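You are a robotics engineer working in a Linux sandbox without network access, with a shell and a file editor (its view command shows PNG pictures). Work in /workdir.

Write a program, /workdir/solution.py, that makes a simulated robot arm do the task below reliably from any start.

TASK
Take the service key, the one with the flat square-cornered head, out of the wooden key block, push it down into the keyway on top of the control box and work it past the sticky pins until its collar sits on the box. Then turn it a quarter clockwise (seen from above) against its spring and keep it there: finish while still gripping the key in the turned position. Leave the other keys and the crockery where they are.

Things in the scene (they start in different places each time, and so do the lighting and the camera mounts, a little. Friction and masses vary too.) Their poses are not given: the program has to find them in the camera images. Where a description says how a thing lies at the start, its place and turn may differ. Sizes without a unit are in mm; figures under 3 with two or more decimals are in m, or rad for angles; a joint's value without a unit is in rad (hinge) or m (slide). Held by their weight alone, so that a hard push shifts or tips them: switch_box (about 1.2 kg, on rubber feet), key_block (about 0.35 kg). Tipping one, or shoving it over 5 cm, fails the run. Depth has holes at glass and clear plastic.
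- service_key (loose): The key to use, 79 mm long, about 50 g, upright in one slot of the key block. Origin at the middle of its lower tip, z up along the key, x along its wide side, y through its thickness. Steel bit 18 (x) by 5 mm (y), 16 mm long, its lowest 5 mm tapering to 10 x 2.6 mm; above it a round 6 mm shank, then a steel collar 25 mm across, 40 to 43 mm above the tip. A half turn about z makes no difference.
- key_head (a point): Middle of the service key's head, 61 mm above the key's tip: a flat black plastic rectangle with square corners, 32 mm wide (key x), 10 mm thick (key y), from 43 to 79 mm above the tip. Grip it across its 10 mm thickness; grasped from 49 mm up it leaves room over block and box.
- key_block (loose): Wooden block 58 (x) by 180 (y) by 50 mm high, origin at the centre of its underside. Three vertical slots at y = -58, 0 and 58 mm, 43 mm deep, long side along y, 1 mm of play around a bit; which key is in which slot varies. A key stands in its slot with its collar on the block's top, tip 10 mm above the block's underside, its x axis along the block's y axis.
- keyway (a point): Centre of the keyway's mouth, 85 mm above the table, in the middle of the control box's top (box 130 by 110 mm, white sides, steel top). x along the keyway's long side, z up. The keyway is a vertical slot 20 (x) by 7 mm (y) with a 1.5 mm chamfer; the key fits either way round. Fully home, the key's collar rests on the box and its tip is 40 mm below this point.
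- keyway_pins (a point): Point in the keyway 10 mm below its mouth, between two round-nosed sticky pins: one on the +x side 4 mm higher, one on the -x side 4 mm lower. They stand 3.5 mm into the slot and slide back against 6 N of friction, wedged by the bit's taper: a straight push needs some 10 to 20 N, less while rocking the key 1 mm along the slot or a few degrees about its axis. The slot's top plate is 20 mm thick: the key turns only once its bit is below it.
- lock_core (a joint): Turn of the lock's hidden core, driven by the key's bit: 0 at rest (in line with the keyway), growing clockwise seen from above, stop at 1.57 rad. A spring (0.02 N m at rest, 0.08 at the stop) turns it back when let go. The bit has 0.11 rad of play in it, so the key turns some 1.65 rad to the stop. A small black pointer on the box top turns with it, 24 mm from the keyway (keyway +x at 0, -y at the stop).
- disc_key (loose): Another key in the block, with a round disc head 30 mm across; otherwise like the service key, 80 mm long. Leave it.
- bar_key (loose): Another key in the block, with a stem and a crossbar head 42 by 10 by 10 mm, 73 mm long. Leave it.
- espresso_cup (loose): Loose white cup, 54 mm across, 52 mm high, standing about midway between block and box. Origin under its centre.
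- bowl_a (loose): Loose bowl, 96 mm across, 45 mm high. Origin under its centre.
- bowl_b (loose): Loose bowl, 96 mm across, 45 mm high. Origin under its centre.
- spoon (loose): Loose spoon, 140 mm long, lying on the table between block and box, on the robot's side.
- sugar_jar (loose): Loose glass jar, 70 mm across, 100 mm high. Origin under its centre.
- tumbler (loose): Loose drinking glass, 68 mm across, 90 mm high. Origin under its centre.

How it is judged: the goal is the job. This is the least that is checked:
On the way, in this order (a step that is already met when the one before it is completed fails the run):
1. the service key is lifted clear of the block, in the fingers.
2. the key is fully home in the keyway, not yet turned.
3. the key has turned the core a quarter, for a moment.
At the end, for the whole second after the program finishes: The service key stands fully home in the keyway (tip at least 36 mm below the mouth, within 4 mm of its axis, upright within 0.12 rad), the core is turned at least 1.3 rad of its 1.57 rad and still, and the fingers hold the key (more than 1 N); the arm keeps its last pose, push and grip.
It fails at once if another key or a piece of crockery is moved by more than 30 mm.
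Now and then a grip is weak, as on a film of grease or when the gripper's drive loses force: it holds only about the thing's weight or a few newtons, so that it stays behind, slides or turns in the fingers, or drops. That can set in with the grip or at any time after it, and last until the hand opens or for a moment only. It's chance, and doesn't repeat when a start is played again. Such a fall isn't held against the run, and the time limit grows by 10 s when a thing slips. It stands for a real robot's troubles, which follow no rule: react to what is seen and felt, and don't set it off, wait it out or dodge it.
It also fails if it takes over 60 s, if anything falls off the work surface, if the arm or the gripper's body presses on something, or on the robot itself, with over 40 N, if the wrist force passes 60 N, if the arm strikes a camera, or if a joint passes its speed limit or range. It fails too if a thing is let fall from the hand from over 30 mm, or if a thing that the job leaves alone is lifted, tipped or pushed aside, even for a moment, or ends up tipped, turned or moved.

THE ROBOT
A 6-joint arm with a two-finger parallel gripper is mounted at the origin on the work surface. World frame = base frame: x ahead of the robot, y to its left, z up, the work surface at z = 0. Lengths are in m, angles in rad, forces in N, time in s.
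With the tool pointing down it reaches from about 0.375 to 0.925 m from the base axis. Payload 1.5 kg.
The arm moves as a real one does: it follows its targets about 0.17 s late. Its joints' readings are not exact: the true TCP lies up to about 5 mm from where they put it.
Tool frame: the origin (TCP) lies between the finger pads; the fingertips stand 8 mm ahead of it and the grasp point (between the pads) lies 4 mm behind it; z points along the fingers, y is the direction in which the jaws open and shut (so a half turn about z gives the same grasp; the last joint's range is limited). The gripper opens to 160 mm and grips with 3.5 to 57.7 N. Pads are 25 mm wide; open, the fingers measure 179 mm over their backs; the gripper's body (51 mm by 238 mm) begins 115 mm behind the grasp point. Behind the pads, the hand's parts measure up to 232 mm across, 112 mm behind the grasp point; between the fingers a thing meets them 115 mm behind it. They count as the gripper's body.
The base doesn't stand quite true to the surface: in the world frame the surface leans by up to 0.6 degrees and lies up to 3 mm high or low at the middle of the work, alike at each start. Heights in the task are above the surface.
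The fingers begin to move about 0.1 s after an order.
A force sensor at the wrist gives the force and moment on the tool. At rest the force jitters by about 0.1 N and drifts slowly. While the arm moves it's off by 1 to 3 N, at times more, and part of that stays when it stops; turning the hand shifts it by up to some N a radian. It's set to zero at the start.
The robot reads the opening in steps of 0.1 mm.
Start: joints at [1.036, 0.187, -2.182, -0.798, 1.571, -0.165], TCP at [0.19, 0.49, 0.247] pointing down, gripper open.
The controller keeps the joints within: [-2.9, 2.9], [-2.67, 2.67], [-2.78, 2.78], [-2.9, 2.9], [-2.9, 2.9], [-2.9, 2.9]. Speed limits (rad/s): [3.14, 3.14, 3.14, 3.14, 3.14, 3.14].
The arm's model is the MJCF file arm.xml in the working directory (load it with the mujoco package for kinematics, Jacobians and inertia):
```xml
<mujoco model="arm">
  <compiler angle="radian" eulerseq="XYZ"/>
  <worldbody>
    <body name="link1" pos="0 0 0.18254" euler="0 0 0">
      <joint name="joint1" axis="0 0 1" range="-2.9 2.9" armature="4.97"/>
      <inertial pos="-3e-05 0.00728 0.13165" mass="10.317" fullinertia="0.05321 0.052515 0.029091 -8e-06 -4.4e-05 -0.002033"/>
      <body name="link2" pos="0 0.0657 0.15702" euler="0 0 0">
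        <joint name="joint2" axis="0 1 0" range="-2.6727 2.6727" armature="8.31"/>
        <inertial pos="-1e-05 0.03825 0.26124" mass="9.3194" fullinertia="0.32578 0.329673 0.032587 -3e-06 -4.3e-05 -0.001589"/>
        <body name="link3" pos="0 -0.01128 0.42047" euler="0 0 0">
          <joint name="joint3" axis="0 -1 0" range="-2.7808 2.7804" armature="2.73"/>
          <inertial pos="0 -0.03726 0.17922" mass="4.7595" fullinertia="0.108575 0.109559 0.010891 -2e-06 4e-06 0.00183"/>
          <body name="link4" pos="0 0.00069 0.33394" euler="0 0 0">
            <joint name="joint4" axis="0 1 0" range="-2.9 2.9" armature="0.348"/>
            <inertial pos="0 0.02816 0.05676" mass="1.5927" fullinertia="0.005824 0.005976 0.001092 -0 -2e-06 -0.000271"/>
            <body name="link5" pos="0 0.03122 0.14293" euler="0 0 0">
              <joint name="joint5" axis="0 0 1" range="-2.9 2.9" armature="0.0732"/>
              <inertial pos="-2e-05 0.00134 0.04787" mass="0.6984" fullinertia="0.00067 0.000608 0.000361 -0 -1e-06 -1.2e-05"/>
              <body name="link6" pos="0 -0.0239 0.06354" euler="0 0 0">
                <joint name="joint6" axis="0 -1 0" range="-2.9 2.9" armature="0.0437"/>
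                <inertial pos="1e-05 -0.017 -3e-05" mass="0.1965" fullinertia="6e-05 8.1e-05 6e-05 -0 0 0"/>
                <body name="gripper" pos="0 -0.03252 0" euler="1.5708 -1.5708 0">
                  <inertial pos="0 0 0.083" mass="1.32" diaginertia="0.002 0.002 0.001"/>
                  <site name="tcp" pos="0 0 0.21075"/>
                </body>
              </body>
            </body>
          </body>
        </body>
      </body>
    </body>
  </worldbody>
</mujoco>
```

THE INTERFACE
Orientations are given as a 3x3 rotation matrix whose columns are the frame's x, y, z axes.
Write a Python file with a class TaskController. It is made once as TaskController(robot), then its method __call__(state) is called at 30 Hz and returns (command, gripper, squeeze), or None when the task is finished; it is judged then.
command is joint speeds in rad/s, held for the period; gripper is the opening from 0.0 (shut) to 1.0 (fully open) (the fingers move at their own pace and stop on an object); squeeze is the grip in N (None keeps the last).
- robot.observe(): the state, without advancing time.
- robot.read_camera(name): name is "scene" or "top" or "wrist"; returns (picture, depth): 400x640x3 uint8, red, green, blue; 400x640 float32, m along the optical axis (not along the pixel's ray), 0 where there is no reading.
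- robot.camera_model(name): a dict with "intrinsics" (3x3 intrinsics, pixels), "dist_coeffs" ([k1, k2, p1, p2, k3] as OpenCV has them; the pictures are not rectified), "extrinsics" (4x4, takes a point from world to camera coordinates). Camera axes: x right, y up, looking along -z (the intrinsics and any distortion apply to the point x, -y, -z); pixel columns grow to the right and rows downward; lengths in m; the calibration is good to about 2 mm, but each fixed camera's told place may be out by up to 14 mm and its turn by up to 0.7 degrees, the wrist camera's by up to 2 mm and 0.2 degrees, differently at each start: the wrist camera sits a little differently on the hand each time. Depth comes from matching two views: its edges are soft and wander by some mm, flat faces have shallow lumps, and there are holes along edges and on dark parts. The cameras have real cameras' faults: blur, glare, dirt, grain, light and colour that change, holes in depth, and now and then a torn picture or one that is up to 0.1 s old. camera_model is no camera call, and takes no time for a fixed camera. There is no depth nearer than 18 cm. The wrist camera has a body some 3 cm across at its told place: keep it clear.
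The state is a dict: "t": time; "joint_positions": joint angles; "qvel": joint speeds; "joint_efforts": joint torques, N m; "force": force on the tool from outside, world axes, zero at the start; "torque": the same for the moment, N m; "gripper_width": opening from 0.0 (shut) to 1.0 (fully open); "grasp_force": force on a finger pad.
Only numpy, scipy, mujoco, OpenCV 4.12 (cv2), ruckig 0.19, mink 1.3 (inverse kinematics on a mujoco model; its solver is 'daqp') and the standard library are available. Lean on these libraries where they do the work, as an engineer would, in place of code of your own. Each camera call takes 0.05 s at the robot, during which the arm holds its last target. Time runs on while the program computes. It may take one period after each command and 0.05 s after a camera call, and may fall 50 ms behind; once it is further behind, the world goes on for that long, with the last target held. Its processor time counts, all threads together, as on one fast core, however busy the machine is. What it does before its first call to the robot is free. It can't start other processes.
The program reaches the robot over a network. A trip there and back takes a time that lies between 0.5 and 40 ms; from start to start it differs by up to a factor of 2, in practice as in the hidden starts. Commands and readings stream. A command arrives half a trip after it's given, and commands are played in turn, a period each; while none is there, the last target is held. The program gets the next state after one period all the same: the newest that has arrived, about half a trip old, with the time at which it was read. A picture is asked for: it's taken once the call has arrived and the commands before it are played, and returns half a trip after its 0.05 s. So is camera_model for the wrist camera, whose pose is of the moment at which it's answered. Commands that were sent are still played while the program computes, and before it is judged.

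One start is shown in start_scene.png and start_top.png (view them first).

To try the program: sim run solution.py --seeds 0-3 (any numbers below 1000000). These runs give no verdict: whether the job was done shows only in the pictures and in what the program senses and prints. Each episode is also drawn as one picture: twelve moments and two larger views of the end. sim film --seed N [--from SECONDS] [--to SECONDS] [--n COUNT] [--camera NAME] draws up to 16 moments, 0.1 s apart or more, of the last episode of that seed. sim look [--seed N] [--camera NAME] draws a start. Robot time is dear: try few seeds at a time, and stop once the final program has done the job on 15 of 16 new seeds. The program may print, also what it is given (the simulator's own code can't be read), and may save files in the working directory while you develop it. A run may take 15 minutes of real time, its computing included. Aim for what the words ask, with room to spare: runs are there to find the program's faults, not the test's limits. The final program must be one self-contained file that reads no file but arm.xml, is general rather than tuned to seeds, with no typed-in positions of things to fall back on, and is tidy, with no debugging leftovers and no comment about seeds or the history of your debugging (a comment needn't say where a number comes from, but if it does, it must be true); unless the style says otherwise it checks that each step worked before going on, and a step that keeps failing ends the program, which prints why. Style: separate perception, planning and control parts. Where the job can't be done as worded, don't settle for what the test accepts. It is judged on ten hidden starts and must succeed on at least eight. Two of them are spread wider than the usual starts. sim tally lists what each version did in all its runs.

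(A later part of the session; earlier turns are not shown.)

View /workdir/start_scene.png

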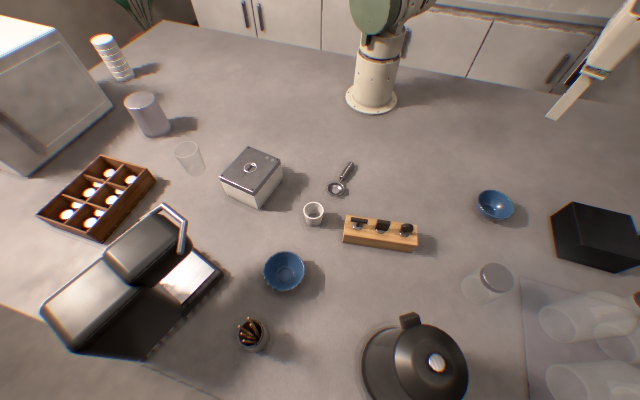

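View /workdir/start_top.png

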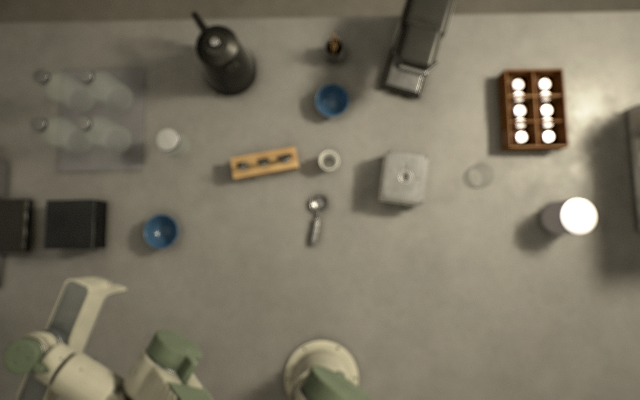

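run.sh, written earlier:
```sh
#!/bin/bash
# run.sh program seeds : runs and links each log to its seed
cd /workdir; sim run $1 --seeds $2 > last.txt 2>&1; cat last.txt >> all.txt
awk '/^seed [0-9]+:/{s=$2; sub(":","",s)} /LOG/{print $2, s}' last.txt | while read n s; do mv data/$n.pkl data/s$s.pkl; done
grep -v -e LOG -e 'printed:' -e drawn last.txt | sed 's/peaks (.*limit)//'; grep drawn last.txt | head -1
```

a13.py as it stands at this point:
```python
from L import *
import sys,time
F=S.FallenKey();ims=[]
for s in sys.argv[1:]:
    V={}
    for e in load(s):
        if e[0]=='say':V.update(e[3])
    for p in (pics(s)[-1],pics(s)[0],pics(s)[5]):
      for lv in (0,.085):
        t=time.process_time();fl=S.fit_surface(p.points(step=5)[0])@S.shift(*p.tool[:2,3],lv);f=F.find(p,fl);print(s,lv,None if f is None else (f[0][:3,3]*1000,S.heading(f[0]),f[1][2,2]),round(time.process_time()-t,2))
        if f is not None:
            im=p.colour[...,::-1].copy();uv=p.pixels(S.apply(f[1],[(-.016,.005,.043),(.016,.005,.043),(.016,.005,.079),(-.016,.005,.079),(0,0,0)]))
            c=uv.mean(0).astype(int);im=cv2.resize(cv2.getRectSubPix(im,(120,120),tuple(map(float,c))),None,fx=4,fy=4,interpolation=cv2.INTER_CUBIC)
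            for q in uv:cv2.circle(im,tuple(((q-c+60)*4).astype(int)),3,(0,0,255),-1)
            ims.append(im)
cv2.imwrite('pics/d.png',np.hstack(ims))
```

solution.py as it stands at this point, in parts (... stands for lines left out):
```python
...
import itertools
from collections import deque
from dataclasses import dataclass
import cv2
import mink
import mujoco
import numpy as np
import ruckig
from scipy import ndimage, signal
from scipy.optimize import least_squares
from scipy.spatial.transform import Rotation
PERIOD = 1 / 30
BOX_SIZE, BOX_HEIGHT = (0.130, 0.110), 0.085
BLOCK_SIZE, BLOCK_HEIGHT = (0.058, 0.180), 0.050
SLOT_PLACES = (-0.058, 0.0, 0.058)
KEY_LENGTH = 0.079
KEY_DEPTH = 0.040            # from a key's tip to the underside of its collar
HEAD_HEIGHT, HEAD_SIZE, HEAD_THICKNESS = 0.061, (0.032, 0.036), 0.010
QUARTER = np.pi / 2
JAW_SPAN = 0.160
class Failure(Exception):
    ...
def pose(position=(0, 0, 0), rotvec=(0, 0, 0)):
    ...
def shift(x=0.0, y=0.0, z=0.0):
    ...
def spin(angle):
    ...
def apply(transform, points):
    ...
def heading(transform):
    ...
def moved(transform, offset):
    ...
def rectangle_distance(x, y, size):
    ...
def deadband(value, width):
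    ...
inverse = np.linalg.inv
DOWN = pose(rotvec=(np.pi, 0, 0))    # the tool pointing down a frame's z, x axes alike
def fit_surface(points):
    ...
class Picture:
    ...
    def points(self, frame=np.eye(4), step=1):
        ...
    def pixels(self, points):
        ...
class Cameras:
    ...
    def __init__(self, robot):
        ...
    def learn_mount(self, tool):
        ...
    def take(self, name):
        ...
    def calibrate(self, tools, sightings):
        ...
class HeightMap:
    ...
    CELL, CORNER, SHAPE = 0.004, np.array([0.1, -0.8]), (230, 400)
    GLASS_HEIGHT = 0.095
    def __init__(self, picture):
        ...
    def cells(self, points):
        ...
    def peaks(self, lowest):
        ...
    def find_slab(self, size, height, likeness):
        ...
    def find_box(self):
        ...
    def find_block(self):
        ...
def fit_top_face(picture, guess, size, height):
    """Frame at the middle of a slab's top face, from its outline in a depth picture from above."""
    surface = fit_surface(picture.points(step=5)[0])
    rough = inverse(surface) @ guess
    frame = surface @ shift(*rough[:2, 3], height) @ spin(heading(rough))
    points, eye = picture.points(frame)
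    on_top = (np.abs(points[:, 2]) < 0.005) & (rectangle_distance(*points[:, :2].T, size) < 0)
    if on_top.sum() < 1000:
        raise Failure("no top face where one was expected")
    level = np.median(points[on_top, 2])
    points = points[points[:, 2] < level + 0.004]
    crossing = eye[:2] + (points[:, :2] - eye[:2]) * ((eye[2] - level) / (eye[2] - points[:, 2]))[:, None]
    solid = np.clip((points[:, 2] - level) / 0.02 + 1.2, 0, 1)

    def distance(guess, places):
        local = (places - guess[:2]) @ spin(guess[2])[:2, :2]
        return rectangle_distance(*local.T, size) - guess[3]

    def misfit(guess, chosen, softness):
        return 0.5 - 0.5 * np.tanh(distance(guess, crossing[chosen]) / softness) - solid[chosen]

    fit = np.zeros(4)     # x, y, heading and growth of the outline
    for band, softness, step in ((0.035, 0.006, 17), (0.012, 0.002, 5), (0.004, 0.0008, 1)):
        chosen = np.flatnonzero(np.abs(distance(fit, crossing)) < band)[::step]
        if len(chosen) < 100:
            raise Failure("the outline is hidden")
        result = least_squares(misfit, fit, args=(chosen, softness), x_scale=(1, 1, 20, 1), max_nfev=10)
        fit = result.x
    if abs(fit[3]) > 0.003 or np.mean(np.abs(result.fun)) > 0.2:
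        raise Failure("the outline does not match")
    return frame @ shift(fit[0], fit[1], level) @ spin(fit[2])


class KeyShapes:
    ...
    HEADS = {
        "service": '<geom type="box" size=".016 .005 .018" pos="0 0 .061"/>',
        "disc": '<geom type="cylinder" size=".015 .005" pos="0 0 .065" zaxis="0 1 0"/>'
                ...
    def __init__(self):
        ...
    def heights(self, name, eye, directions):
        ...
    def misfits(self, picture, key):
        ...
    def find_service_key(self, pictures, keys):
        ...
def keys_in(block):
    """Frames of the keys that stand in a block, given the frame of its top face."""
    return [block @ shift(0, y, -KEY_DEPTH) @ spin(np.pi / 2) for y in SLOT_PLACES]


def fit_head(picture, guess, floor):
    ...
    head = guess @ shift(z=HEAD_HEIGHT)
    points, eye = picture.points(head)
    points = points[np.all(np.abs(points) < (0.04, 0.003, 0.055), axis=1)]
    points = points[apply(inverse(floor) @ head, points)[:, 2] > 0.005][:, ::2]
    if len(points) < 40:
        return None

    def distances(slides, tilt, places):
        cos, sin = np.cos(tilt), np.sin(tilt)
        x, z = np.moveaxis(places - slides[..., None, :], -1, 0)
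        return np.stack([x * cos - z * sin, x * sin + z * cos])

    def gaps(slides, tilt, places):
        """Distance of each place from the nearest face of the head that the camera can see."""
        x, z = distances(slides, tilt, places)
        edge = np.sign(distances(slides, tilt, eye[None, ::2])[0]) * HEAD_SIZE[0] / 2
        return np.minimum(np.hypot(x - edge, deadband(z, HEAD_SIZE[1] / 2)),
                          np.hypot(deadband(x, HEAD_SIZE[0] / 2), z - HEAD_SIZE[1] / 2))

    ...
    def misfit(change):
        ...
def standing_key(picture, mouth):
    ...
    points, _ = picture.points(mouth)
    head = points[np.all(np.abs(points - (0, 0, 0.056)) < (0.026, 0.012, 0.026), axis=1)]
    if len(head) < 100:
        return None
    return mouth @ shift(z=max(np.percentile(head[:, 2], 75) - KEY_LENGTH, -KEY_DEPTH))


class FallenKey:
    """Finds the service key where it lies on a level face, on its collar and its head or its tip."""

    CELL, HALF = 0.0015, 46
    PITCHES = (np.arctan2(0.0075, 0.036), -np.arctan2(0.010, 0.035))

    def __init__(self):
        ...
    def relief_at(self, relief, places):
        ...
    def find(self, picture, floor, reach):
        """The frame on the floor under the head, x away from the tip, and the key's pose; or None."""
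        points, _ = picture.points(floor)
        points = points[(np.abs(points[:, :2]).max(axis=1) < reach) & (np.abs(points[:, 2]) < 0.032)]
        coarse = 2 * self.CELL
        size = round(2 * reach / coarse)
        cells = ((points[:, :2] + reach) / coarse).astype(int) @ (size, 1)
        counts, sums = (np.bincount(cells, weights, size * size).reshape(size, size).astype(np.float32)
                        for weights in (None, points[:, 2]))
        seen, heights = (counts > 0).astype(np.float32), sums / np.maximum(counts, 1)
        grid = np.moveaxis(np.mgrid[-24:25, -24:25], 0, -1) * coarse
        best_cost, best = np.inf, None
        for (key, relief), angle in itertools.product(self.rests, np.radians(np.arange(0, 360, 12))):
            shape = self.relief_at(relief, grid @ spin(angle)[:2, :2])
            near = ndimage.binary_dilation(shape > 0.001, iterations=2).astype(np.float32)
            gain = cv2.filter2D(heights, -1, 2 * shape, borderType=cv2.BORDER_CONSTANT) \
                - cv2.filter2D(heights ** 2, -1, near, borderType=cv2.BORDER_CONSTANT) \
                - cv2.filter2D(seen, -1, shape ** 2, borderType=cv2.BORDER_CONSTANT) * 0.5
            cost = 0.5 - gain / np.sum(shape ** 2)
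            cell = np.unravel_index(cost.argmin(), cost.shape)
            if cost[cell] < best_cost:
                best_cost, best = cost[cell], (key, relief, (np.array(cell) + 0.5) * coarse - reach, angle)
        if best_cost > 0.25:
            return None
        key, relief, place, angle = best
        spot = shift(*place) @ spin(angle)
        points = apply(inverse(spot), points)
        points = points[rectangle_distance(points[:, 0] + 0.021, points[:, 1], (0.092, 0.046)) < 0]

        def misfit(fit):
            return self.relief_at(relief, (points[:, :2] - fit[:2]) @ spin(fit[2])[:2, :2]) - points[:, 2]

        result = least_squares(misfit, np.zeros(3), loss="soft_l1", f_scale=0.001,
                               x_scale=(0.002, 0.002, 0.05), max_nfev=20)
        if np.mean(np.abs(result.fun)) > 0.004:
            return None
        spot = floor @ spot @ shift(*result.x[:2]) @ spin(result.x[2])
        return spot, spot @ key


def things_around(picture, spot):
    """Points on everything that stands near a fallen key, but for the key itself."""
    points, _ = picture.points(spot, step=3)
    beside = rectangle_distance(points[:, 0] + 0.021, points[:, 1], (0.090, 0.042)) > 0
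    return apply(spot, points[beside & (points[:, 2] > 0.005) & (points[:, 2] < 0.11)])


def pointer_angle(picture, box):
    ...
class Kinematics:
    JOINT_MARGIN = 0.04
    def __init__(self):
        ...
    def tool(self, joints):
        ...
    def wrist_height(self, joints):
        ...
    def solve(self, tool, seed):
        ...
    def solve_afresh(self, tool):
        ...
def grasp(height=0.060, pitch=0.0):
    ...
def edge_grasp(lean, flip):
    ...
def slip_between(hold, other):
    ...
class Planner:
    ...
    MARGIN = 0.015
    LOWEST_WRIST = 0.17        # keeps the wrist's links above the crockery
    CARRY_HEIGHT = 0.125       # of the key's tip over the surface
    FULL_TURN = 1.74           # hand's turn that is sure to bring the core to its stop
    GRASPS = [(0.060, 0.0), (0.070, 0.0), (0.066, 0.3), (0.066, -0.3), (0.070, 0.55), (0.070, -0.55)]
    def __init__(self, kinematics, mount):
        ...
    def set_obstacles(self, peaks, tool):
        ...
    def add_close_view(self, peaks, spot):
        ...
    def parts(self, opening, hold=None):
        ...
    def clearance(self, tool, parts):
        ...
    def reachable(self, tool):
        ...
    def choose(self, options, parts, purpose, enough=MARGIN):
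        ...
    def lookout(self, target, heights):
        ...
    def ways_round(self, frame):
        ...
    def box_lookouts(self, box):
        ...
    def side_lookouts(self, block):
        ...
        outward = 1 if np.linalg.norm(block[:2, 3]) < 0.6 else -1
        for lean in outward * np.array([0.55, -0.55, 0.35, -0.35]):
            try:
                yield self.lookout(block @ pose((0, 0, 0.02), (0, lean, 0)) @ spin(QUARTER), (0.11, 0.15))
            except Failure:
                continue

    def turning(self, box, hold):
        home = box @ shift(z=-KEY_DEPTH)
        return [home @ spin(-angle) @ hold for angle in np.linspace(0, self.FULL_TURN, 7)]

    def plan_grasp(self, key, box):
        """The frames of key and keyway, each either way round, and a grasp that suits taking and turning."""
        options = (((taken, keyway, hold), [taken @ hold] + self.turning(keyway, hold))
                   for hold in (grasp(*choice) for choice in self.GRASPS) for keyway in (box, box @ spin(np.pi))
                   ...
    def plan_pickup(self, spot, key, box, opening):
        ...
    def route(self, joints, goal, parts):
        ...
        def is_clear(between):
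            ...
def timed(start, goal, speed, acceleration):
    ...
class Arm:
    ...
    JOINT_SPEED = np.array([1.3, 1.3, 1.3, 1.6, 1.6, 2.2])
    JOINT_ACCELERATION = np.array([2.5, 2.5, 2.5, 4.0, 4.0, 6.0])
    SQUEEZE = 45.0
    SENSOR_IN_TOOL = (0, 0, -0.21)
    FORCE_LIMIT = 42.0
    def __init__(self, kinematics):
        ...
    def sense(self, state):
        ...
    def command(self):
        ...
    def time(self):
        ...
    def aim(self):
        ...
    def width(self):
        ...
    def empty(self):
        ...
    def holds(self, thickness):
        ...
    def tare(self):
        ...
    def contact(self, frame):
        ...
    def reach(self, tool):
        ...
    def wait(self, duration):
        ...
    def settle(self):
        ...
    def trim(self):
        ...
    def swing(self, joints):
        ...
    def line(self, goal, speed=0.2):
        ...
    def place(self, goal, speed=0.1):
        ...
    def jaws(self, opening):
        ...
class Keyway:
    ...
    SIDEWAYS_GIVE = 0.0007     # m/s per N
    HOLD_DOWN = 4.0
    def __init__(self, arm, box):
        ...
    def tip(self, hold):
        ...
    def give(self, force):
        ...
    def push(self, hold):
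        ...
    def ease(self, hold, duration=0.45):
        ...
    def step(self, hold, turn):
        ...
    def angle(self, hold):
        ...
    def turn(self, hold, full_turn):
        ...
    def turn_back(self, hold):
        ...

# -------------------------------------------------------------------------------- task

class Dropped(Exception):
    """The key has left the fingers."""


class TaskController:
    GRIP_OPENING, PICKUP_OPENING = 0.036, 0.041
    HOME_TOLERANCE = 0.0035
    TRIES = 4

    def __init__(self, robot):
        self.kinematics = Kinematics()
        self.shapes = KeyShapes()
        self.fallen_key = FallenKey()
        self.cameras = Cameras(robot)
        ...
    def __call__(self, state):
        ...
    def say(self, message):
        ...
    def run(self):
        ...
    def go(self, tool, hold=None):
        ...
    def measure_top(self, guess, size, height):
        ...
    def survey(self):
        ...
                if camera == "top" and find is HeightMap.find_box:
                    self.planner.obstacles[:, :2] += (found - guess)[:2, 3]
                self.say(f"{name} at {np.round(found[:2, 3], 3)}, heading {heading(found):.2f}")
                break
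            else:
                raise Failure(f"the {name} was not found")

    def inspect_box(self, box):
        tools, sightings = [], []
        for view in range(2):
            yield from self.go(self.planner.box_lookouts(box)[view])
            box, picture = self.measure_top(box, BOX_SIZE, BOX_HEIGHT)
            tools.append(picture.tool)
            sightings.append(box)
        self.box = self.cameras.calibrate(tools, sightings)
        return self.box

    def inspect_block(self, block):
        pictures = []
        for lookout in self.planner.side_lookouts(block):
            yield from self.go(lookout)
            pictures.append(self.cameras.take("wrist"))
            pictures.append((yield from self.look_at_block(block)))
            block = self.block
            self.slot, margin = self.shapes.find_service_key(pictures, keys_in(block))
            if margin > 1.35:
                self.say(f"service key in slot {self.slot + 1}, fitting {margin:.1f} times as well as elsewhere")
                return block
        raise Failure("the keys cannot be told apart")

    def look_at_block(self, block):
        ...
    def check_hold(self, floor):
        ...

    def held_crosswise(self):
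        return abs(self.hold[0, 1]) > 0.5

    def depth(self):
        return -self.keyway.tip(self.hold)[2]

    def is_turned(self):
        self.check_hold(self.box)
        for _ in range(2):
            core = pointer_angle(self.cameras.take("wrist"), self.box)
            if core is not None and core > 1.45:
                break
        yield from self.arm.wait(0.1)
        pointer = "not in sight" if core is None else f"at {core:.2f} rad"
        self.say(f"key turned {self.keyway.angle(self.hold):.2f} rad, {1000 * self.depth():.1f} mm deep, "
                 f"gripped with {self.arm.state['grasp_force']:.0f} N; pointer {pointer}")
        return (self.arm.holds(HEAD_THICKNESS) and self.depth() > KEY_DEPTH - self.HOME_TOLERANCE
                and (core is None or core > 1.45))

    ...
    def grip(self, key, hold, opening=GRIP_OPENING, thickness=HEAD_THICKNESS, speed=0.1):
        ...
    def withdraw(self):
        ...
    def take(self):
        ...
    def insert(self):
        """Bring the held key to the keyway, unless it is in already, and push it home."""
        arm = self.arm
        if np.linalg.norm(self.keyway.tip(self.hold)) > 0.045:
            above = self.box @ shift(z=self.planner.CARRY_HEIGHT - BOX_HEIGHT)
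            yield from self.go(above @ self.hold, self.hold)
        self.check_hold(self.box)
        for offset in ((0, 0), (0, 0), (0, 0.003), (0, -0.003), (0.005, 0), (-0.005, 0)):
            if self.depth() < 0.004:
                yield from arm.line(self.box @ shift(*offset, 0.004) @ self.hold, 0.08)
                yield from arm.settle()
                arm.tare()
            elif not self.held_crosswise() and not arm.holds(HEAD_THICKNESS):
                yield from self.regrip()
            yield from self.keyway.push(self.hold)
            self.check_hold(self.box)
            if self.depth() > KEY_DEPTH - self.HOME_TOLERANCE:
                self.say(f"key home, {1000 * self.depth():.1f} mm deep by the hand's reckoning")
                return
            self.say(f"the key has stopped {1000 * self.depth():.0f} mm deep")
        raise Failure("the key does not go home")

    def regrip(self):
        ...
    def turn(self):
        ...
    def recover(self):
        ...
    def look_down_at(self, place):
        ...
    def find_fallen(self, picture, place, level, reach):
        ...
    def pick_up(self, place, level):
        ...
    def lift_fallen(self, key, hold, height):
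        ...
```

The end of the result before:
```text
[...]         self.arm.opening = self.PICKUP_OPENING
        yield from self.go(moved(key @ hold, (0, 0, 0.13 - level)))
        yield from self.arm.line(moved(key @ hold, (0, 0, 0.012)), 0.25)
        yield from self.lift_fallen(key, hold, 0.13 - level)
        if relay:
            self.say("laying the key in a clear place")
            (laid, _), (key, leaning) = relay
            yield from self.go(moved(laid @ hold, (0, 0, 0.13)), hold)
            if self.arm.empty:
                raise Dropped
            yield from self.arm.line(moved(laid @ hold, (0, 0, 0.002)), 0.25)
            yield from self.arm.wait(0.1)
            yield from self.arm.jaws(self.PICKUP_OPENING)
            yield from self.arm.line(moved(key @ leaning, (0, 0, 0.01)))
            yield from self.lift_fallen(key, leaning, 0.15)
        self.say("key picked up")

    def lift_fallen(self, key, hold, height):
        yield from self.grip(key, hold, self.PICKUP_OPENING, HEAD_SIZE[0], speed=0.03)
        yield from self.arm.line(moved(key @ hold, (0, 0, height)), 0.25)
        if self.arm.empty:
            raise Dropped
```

```bash
cd /workdir; python - <<'E'
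s=open('solution.py').read()
def rep(a,b,n=1):
    global s
    assert s.count(a)==n,(a,s.count(a))
    s=s.replace(a,b)
rep('''        if np.linalg.norm(self.keyway.tip(self.hold)) > 0.045:
''','''        tip = self.keyway.tip(self.hold)
        if tip[2] > 0.002 or np.linalg.norm(tip[:2]) > 0.015:
''')
rep('''    def distance(guess, places):
        local = (places - guess[:2]) @ spin(guess[2])[:2, :2]
        return rectangle_distance(*local.T, size) - guess[3]

    def misfit(guess, chosen, softness):
        return 0.5 - 0.5 * np.tanh(distance(guess, crossing''','''    def distance(outline, places):
        local = (places - outline[:2]) @ spin(outline[2])[:2, :2]
        return rectangle_distance(*local.T, size) - outline[3]

    def misfit(outline, chosen, softness):
        return 0.5 - 0.5 * np.tanh(distance(outline, crossing''')
rep('''    crossing = eye[:2]''','''    # Where each ray crosses the level of the top, and whether it ended there or went on down.
    crossing = eye[:2]''')
rep("distances(slides, tilt,","on_head(slides, tilt,",3)
rep("spin(np.pi / 2) for y","spin(QUARTER) for y")
i=s.index("            gain = cv2.filter2D(heights");j=s.index("            cell = np.unravel_index(cost.argmin()")
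s=s[:i]+'''            # Squared difference in height, relative to the shape's own; unseen cells count half.
            cross, squares, covered = (cv2.filter2D(image, -1, kernel, borderType=cv2.BORDER_CONSTANT) for image, kernel
                                       in ((heights, shape), (heights ** 2, near), (seen, shape ** 2)))
            cost = 0.5 + (squares - 2 * cross + 0.5 * covered) / np.sum(shape ** 2)
'''+s[j:]
rep("points[rectangle_distance(points[:, 0] + 0.021, points[:, 1], (0.092, 0.046)) < 0]","points[under_fallen_key(points, margin=0.007)]")
rep("beside = rectangle_distance(points[:, 0] + 0.021, points[:, 1], (0.090, 0.042)) > 0","beside = ~under_fallen_key(points, margin=0.005)")
rep('''class FallenKey:''','''def under_fallen_key(points, margin):
    """Which points, in the frame under a fallen key's head, lie within the key's outline."""
    along = points[:, 0] + HEAD_HEIGHT - KEY_LENGTH / 2
    return rectangle_distance(along, points[:, 1], (KEY_LENGTH, HEAD_SIZE[0])) < margin


class FallenKey:''')
s=s.replace("under_fallen_key","within_fallen_key")
rep('''        return abs(self.hold[0, 1]) > 0.5''','''        """Whether the fingers are on the edges of the head, as after picking up a fallen key."""
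        return abs(self.hold[0, 1]) > 0.5''')
rep('''    def is_turned(self):
''','''    def is_turned(self):
        """Check grip, depth and, unless the hand hides it, the pointer."""
''')
rep('''    def turning(self, box, hold):
''','''    def turning(self, box, hold):
        """Tool poses along the key's turn."""
''')
rep('''    def inspect_box(self, box):
''','''    def inspect_box(self, box):
        """Measure the box at two headings of the hand, which also calibrates the wrist camera."""
''')
rep('''    def inspect_block(self, block):
''','''    def inspect_block(self, block):
        """Measure the block and tell its keys apart, taking further views while in doubt."""
''')
rep('''class TaskController:
''','''class TaskController:
    """Runs the job step by step, checking each step and taking the key up again if it slips."""

''')
open('solution.py','w').write(s)
E
awk 'length>120{print FNR}' solution.py; sed -i 's/f=F.find(p,fl)/f=F.find(p,fl,.24)/' a13.py; python a13.py 16 18 | grep -v None; sim run solution.py --seeds 100-107 | sed 's/peaks (.*limit)//' | grep -v printed:
```

```text
16 0 (array([ 713.79, -160.29,    4.32]), np.float64(-0.9472543639179428), np.float64(-0.19558918595588196)) 0.76
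18 0 (array([ 724.28, -209.5 ,    2.94]), np.float64(1.8026648450616278), np.float64(-0.21025387238909632)) 0.7
seed 100: ran (25.9 s, 1.18 s of it while the program computed)
  : {'wrist_N': 11.96, 'joint_speed': 0.69}
      4.1 s  control box at [0.491 0.151], heading -0.33
      7.8 s  service key in slot 3, fitting 3.0 times as well as elsewhere
      7.8 s  key block at [ 0.63  -0.254], heading 0.24
     13.0 s  key taken
     20.9 s  key home, 40.8 mm deep by the hand's reckoning
     24.6 s  key turned 1.74 rad, 40.9 mm deep, gripped with 45 N; pointer at 1.67 rad
seed 101: ran (26.62 s, 1.05 s of it while the program computed)
  : {'wrist_N': 13.19, 'joint_speed': 0.69}
      4.6 s  control box at [ 0.421 -0.058], heading 0.07
      8.5 s  service key in slot 2, fitting 3.6 times as well as elsewhere
      8.5 s  key block at [0.495 0.212], heading -0.08
     13.6 s  key taken
     21.6 s  key home, 41.0 mm deep by the hand's reckoning
     25.3 s  key turned 1.74 rad, 41.0 mm deep, gripped with 45 N; pointer at 1.62 rad
seed 102: ran (26.31 s, 0.93 s of it while the program computed)
  : {'wrist_N': 20.04, 'joint_speed': 0.7}
      4.0 s  control box at [0.632 0.175], heading -0.14
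      8.2 s  service key in slot 2, fitting 4.0 times as well as elsewhere
      8.2 s  key block at [ 0.524 -0.174], heading 0.04
     12.7 s  key taken
     14.7 s  the key has slid 4 mm and turned 0.03 rad in the fingers
     21.3 s  key home, 39.6 mm deep by the hand's reckoning
     25.0 s  key turned 1.74 rad, 39.6 mm deep, gripped with 45 N; pointer at 1.61 rad
seed 103: ran (26.7 s, 1.1 s of it while the program computed)
  : {'wrist_N': 13.54, 'joint_speed': 0.69}
      4.6 s  control box at [ 0.48  -0.128], heading 0.25
      8.7 s  service key in slot 3, fitting 4.0 times as well as elsewhere
      8.7 s  key block at [0.603 0.159], heading 0.09
     13.8 s  key taken
     21.7 s  key home, 40.5 mm deep by the hand's reckoning
     25.4 s  key turned 1.74 rad, 40.5 mm deep, gripped with 45 N; pointer at 1.56 rad
seed 104: ran (26.58 s, 0.98 s of it while the program computed)
  : {'wrist_N': 9.91, 'joint_speed': 0.7}
      3.9 s  control box at [0.676 0.237], heading -0.26
      8.0 s  service key in slot 3, fitting 4.3 times as well as elsewhere
      8.0 s  key block at [ 0.602 -0.05 ], heading -0.05
     13.1 s  key taken
     21.6 s  key home, 40.5 mm deep by the hand's reckoning
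     25.3 s  key turned 1.74 rad, 40.5 mm deep, gripped with 45 N; pointer at 1.59 rad
seed 105: ran (25.91 s, 0.89 s of it while the program computed)
  : {'wrist_N': 10.01, 'joint_speed': 0.69}
      3.8 s  control box at [0.567 0.204], heading 0.00
      7.7 s  service key in slot 3, fitting 3.7 times as well as elsewhere
      7.7 s  key block at [ 0.615 -0.318], heading 0.03
     12.9 s  key taken
     20.9 s  key home, 40.4 mm deep by the hand's reckoning
     24.6 s  key turned 1.74 rad, 40.4 mm deep, gripped with 45 N; pointer at 1.62 rad
seed 106: ran (25.83 s, 1.02 s of it while the program computed)
  : {'wrist_N': 11.34, 'joint_speed': 0.69}
      4.5 s  control box at [ 0.518 -0.098], heading -0.03
      8.4 s  service key in slot 1, fitting 4.2 times as well as elsewhere
      8.4 s  key block at [0.552 0.244], heading -0.19
     13.0 s  key taken
     20.8 s  key home, 39.7 mm deep by the hand's reckoning
     24.5 s  key turned 1.74 rad, 39.7 mm deep, gripped with 45 N; pointer at 1.62 rad
seed 107: ran (25.46 s, 1.02 s of it while the program computed)
  : {'wrist_N': 9.32, 'joint_speed': 0.69}
      4.1 s  control box at [0.659 0.182], heading 0.16
      7.6 s  service key in slot 3, fitting 4.0 times as well as elsewhere
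      7.6 s  key block at [ 0.489 -0.119], heading 0.29
     12.4 s  key taken
     20.4 s  key home, 40.0 mm deep by the hand's reckoning
     24.1 s  key turned 1.74 rad, 40.0 mm deep, gripped with 45 N; pointer at 1.64 rad
seed 100 drawn, picture: /workdir/pics/film_56_100.png
seed 101 drawn, picture: /workdir/pics/film_56_101.png
seed 102 drawn, picture: /workdir/pics/film_56_102.png
seed 103 drawn, picture: /workdir/pics/film_56_103.png
seed 104 drawn, picture: /workdir/pics/film_56_104.png
seed 105 drawn, picture: /workdir/pics/film_56_105.png
seed 106 drawn, picture: /workdir/pics/film_56_106.png
seed 107 drawn, picture: /workdir/pics/film_56_107.png
8 run
```

```bash
cd /workdir; sim run solution.py --seeds 108-115 | sed 's/peaks (.*limit)//' | grep -v -e printed: -e drawn; python - <<'E'
import cv2,glob,numpy as np
for n,rng in enumerate((range(100,108),range(108,116))):
    ims=[cv2.resize(cv2.imread(glob.glob(f'pics/film_*_{s}.png')[0])[675:],None,fx=.8,fy=.8,interpolation=cv2.INTER_AREA) for s in rng]
    cv2.imwrite(f'pics/end{n}.png',np.vstack([np.hstack(ims[i:i+2]) for i in range(0,8,2)]))
E
```

View /workdir/pics/end0.png

View /workdir/pics/end1.png

```text
seed 108: ran (26.06 s, 0.97 s of it while the program computed)
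  : {'wrist_N': 11.58, 'joint_speed': 0.69}
      4.1 s  control box at [0.505 0.242], heading -0.11
      7.7 s  service key in slot 3, fitting 3.5 times as well as elsewhere
      7.7 s  key block at [ 0.472 -0.315], heading 0.23
     12.8 s  key taken
     21.1 s  key home, 41.2 mm deep by the hand's reckoning
     24.8 s  key turned 1.74 rad, 41.2 mm deep, gripped with 45 N; pointer at 1.61 rad
seed 109: ran (26.34 s, 1.17 s of it while the program computed)
  : {'wrist_N': 11.69, 'joint_speed': 0.69}
      4.9 s  control box at [ 0.484 -0.157], heading -0.12
      8.7 s  service key in slot 3, fitting 2.9 times as well as elsewhere
      8.7 s  key block at [0.44  0.253], heading -0.00
     13.4 s  key taken
     21.3 s  key home, 39.5 mm deep by the hand's reckoning
     25.0 s  key turned 1.74 rad, 39.5 mm deep, gripped with 45 N; pointer at 1.61 rad
seed 110: ran (27.2 s, 1.11 s of it while the program computed)
  : {'wrist_N': 10.36, 'joint_speed': 0.69}
      4.5 s  control box at [ 0.631 -0.139], heading 0.00
      9.0 s  service key in slot 3, fitting 3.3 times as well as elsewhere
      9.0 s  key block at [0.576 0.242], heading 0.12
     14.2 s  key taken
     22.2 s  key home, 40.1 mm deep by the hand's reckoning
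     25.9 s  key turned 1.74 rad, 40.1 mm deep, gripped with 45 N; pointer at 1.65 rad
seed 111: ran (27.09 s, 0.99 s of it while the program computed)
  : {'wrist_N': 12.58, 'joint_speed': 0.7}
      4.0 s  control box at [0.452 0.21 ], heading 0.11
      8.5 s  service key in slot 2, fitting 4.7 times as well as elsewhere
      8.5 s  key block at [ 0.665 -0.227], heading 0.28
     13.8 s  key taken
     22.1 s  key home, 40.9 mm deep by the hand's reckoning
     25.8 s  key turned 1.74 rad, 40.9 mm deep, gripped with 45 N; pointer at 1.67 rad
seed 112: ran (26.71 s, 1.06 s of it while the program computed)
  : {'wrist_N': 11.16, 'joint_speed': 0.7}
      4.0 s  control box at [0.554 0.174], heading -0.34
      8.2 s  service key in slot 3, fitting 4.0 times as well as elsewhere
      8.2 s  key block at [ 0.496 -0.209], heading -0.14
     13.3 s  key taken
     21.7 s  key home, 41.0 mm deep by the hand's reckoning
     25.4 s  key turned 1.74 rad, 41.0 mm deep, gripped with 45 N; pointer at 1.61 rad
seed 113: ran (28.82 s, 0.75 s of it while the program computed)
  : {'wrist_N': 10.06, 'joint_speed': 0.7}
      3.7 s  control box at [0.474 0.236], heading 0.07
      7.8 s  service key in slot 1, fitting 4.8 times as well as elsewhere
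      7.8 s  key block at [ 0.64  -0.247], heading -0.20
     11.8 s  the key is not held firmly: setting it down to grip it again
     15.6 s  key taken
     23.8 s  key home, 40.2 mm deep by the hand's reckoning
     27.5 s  key turned 1.74 rad, 40.2 mm deep, gripped with 45 N; pointer at 1.65 rad
seed 114: ran (26.04 s, 1.08 s of it while the program computed)
  : {'wrist_N': 12.73, 'joint_speed': 0.69}
      4.6 s  control box at [ 0.482 -0.179], heading 0.14
      8.6 s  service key in slot 2, fitting 5.3 times as well as elsewhere
      8.6 s  key block at [0.533 0.095], heading 0.01
     13.3 s  key taken
     21.0 s  key home, 39.9 mm deep by the hand's reckoning
     24.7 s  key turned 1.74 rad, 39.9 mm deep, gripped with 45 N; pointer at 1.62 rad
seed 115: ran (26.37 s, 1.02 s of it while the program computed)
  : {'wrist_N': 11.06, 'joint_speed': 0.69}
      4.6 s  control box at [ 0.607 -0.199], heading 0.22
      8.3 s  service key in slot 2, fitting 2.5 times as well as elsewhere
      8.3 s  key block at [0.482 0.179], heading -0.05
     13.3 s  key taken
     21.4 s  key home, 40.7 mm deep by the hand's reckoning
     25.1 s  key turned 1.74 rad, 40.7 mm deep, gripped with 45 N; pointer at 1.65 rad
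8 run
```

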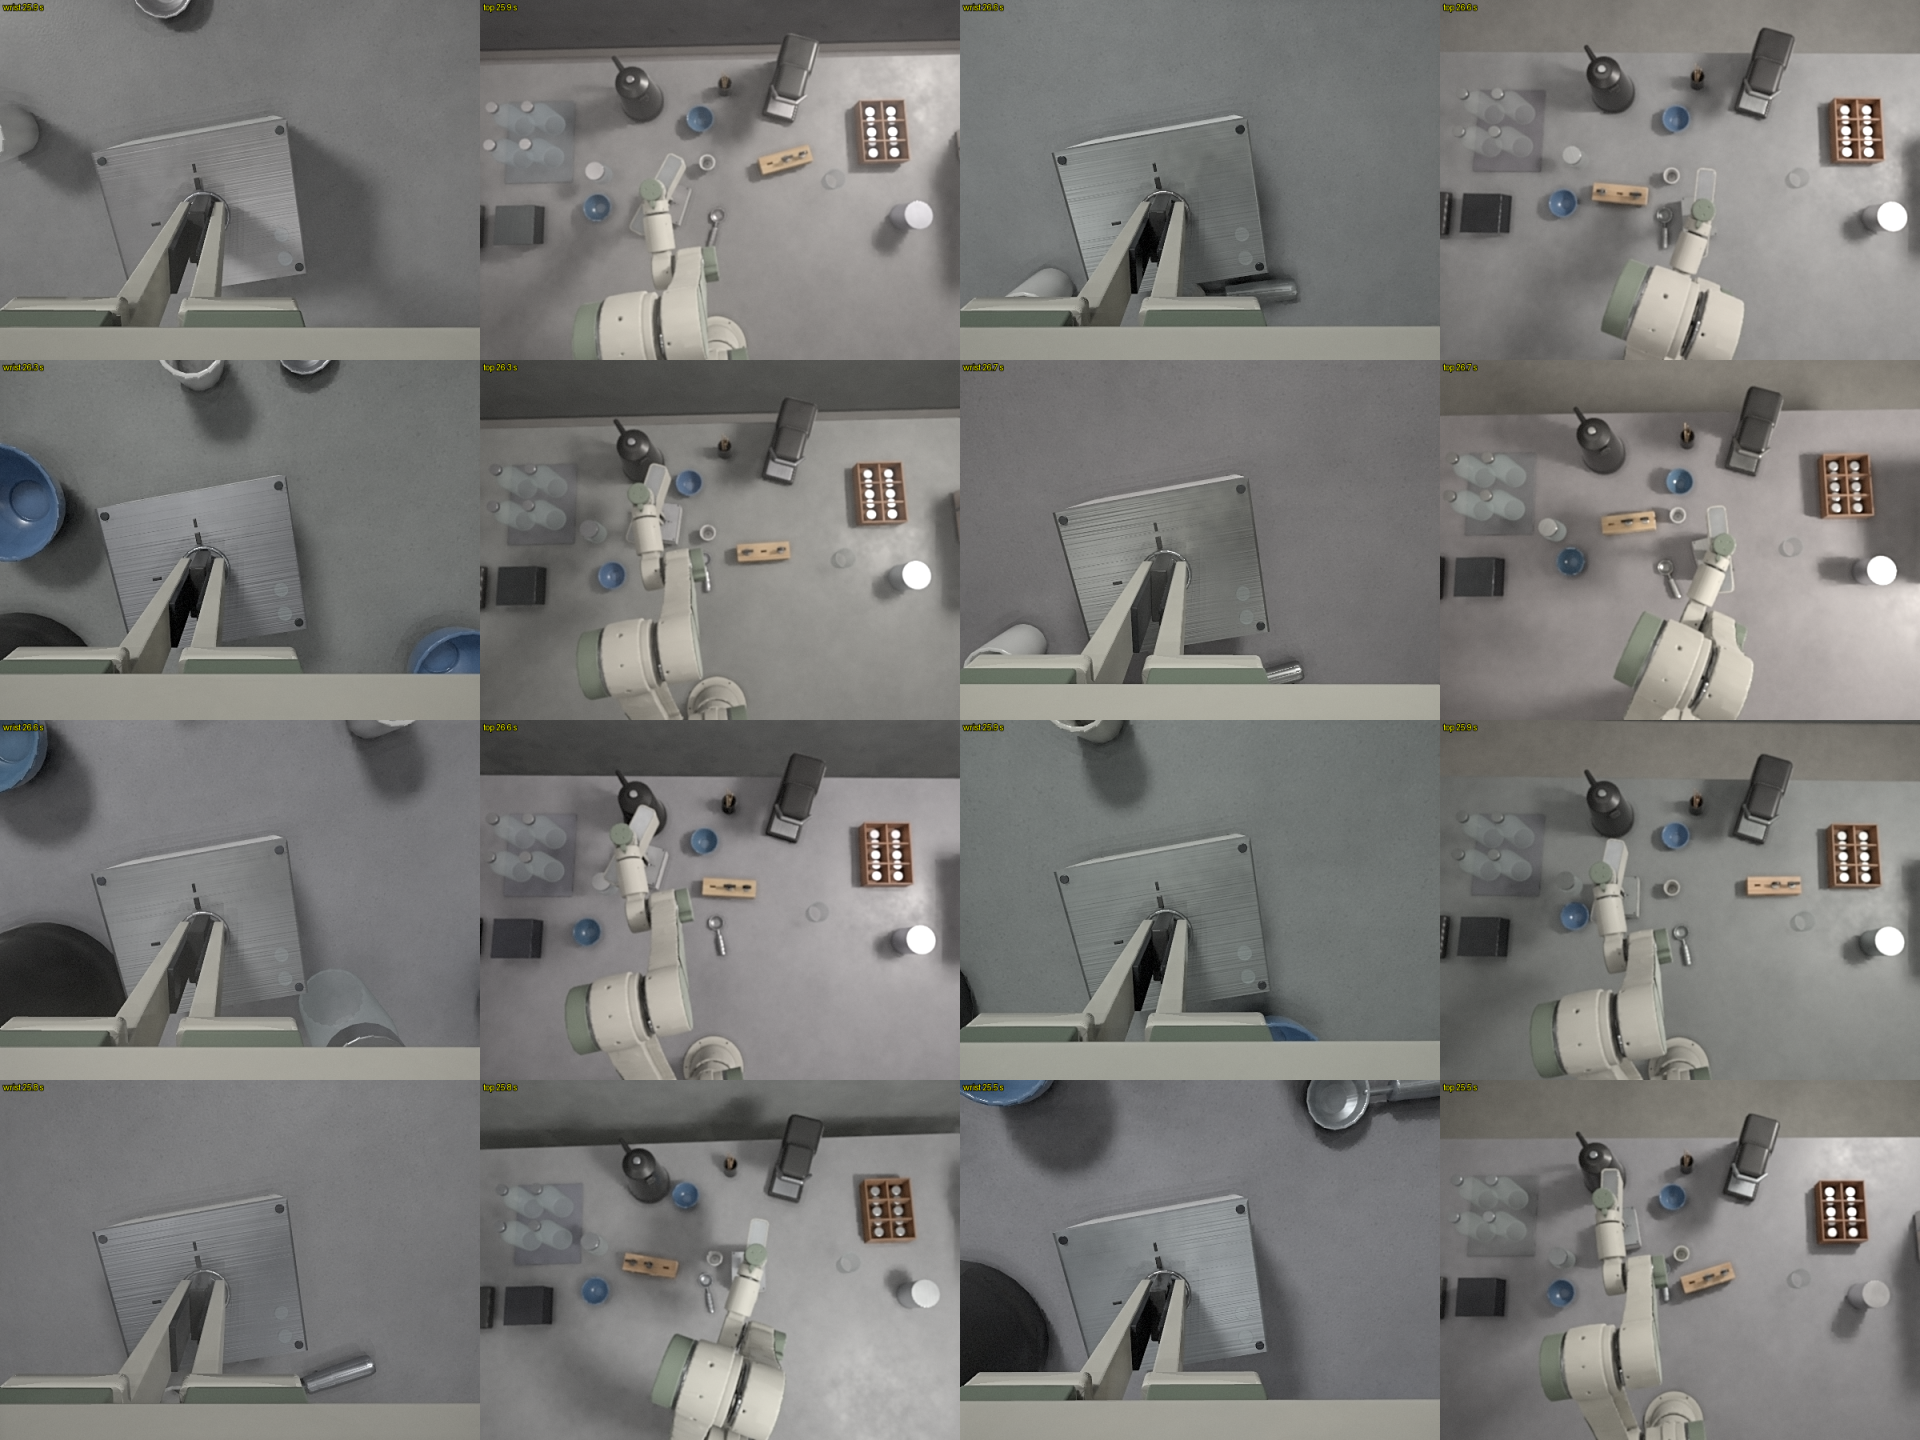

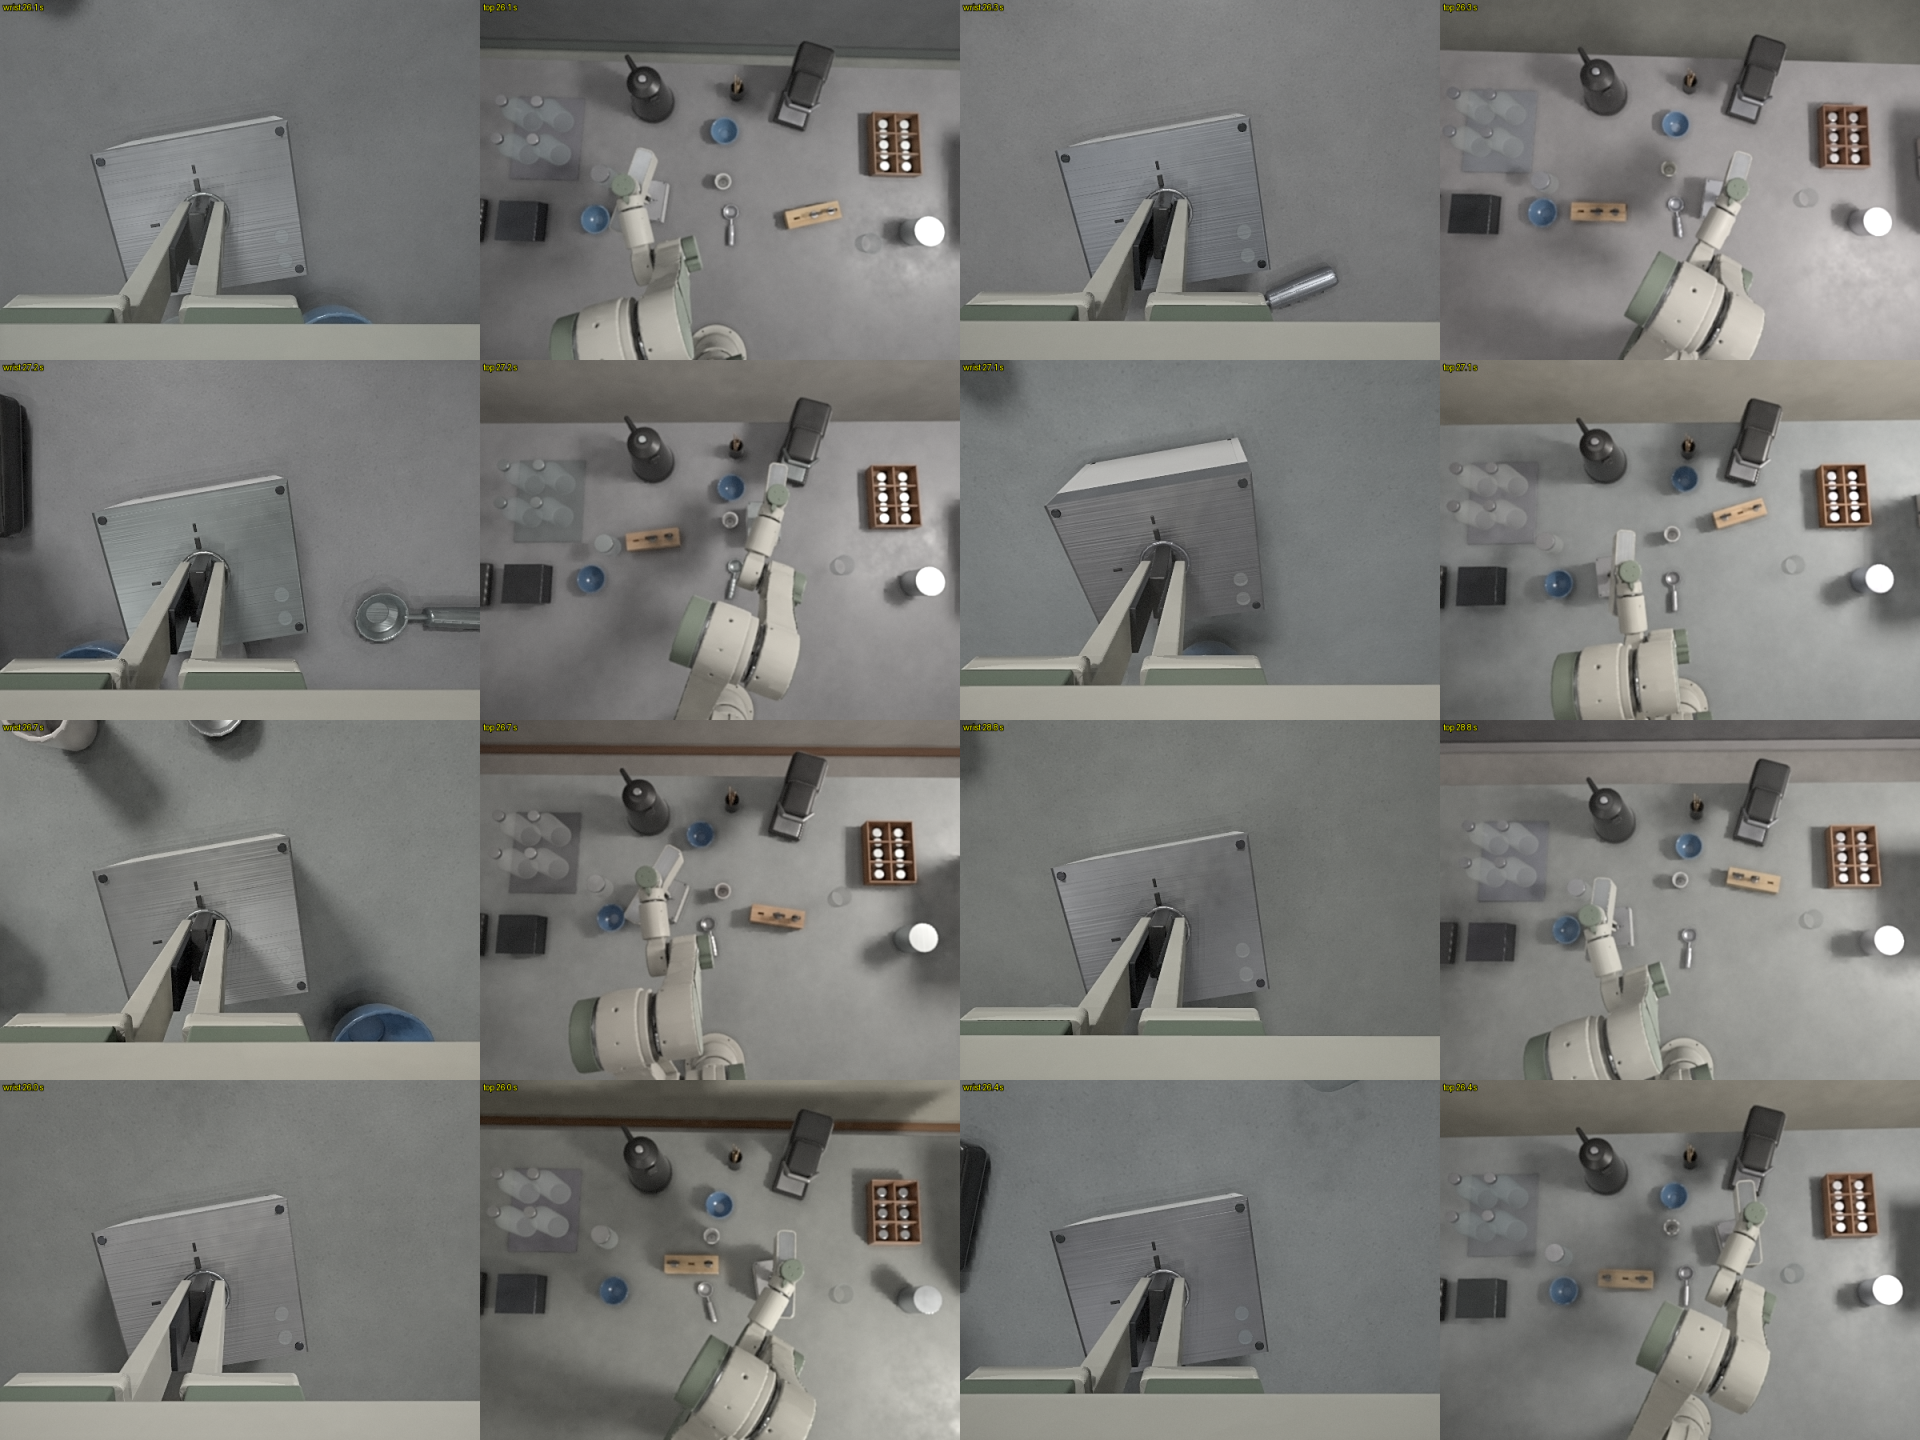

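```bash
cd /workdir; sim tally | tail -25; mkdir -p dev && mv a[0-9]*.py L.py base.py probe*.py dev.py fault*.py fault.json tr.py v1.py run.sh all.txt last.txt data dev/; rm -rf __pycache__; grep -n -i -E 'seed|debug|open\(' solution.py; ls
```

```text
version 1, probe0.py: 6 runs, on seeds 0-5; peak wrist force 0 N, highest fall 0 mm, largest shift of a thing to be left alone 0 mm
version 2, probe1.py: 4 runs, on seeds 0-3; peak wrist force 2 N, highest fall 0 mm, largest shift of a thing to be left alone 0 mm
version 3, dev.py: 3 runs, on seeds 0-2; peak wrist force 16 N, highest fall 0 mm, largest shift of a thing to be left alone 1 mm
version 4, dev.py: 6 runs, on seeds 3-8; peak wrist force 15 N, highest fall 0 mm, largest shift of a thing to be left alone 0 mm
version 5, dev.py: 8 runs, on seeds 8-15; peak wrist force 14 N, highest fall 0 mm, largest shift of a thing to be left alone 1 mm
version 6, fault.py: 20 runs, on seeds 9-13,16-26; peak wrist force 20 N, highest fall 132 mm, largest shift of a thing to be left alone 8 mm
version 7, fault2.py: 1 runs, on seeds 21; peak wrist force 12 N, highest fall 85 mm, largest shift of a thing to be left alone 0 mm
version 8, solution.py as it stands: 16 runs, on seeds 100-115; peak wrist force 20 N, highest fall 0 mm, largest shift of a thing to be left alone 0 mm
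495:    def solve(self, tool, seed):
496:        """Joints near the seed that put the tool at a pose."""
497:        self.configuration.update(seed)
693:                over = [self.kinematics.solve(moved(tool, (0, 0, rise)), seed)
694:                        for tool, seed in ((start, joints), (goal, end))]
696:                    seed = np.mean(over, axis=0)
697:                    middle = self.kinematics.tool(seed)
699:                    over.insert(1, self.kinematics.solve(middle, seed))
arm.xml
dev
pics
solution.py
start_scene.png
start_top.png
```

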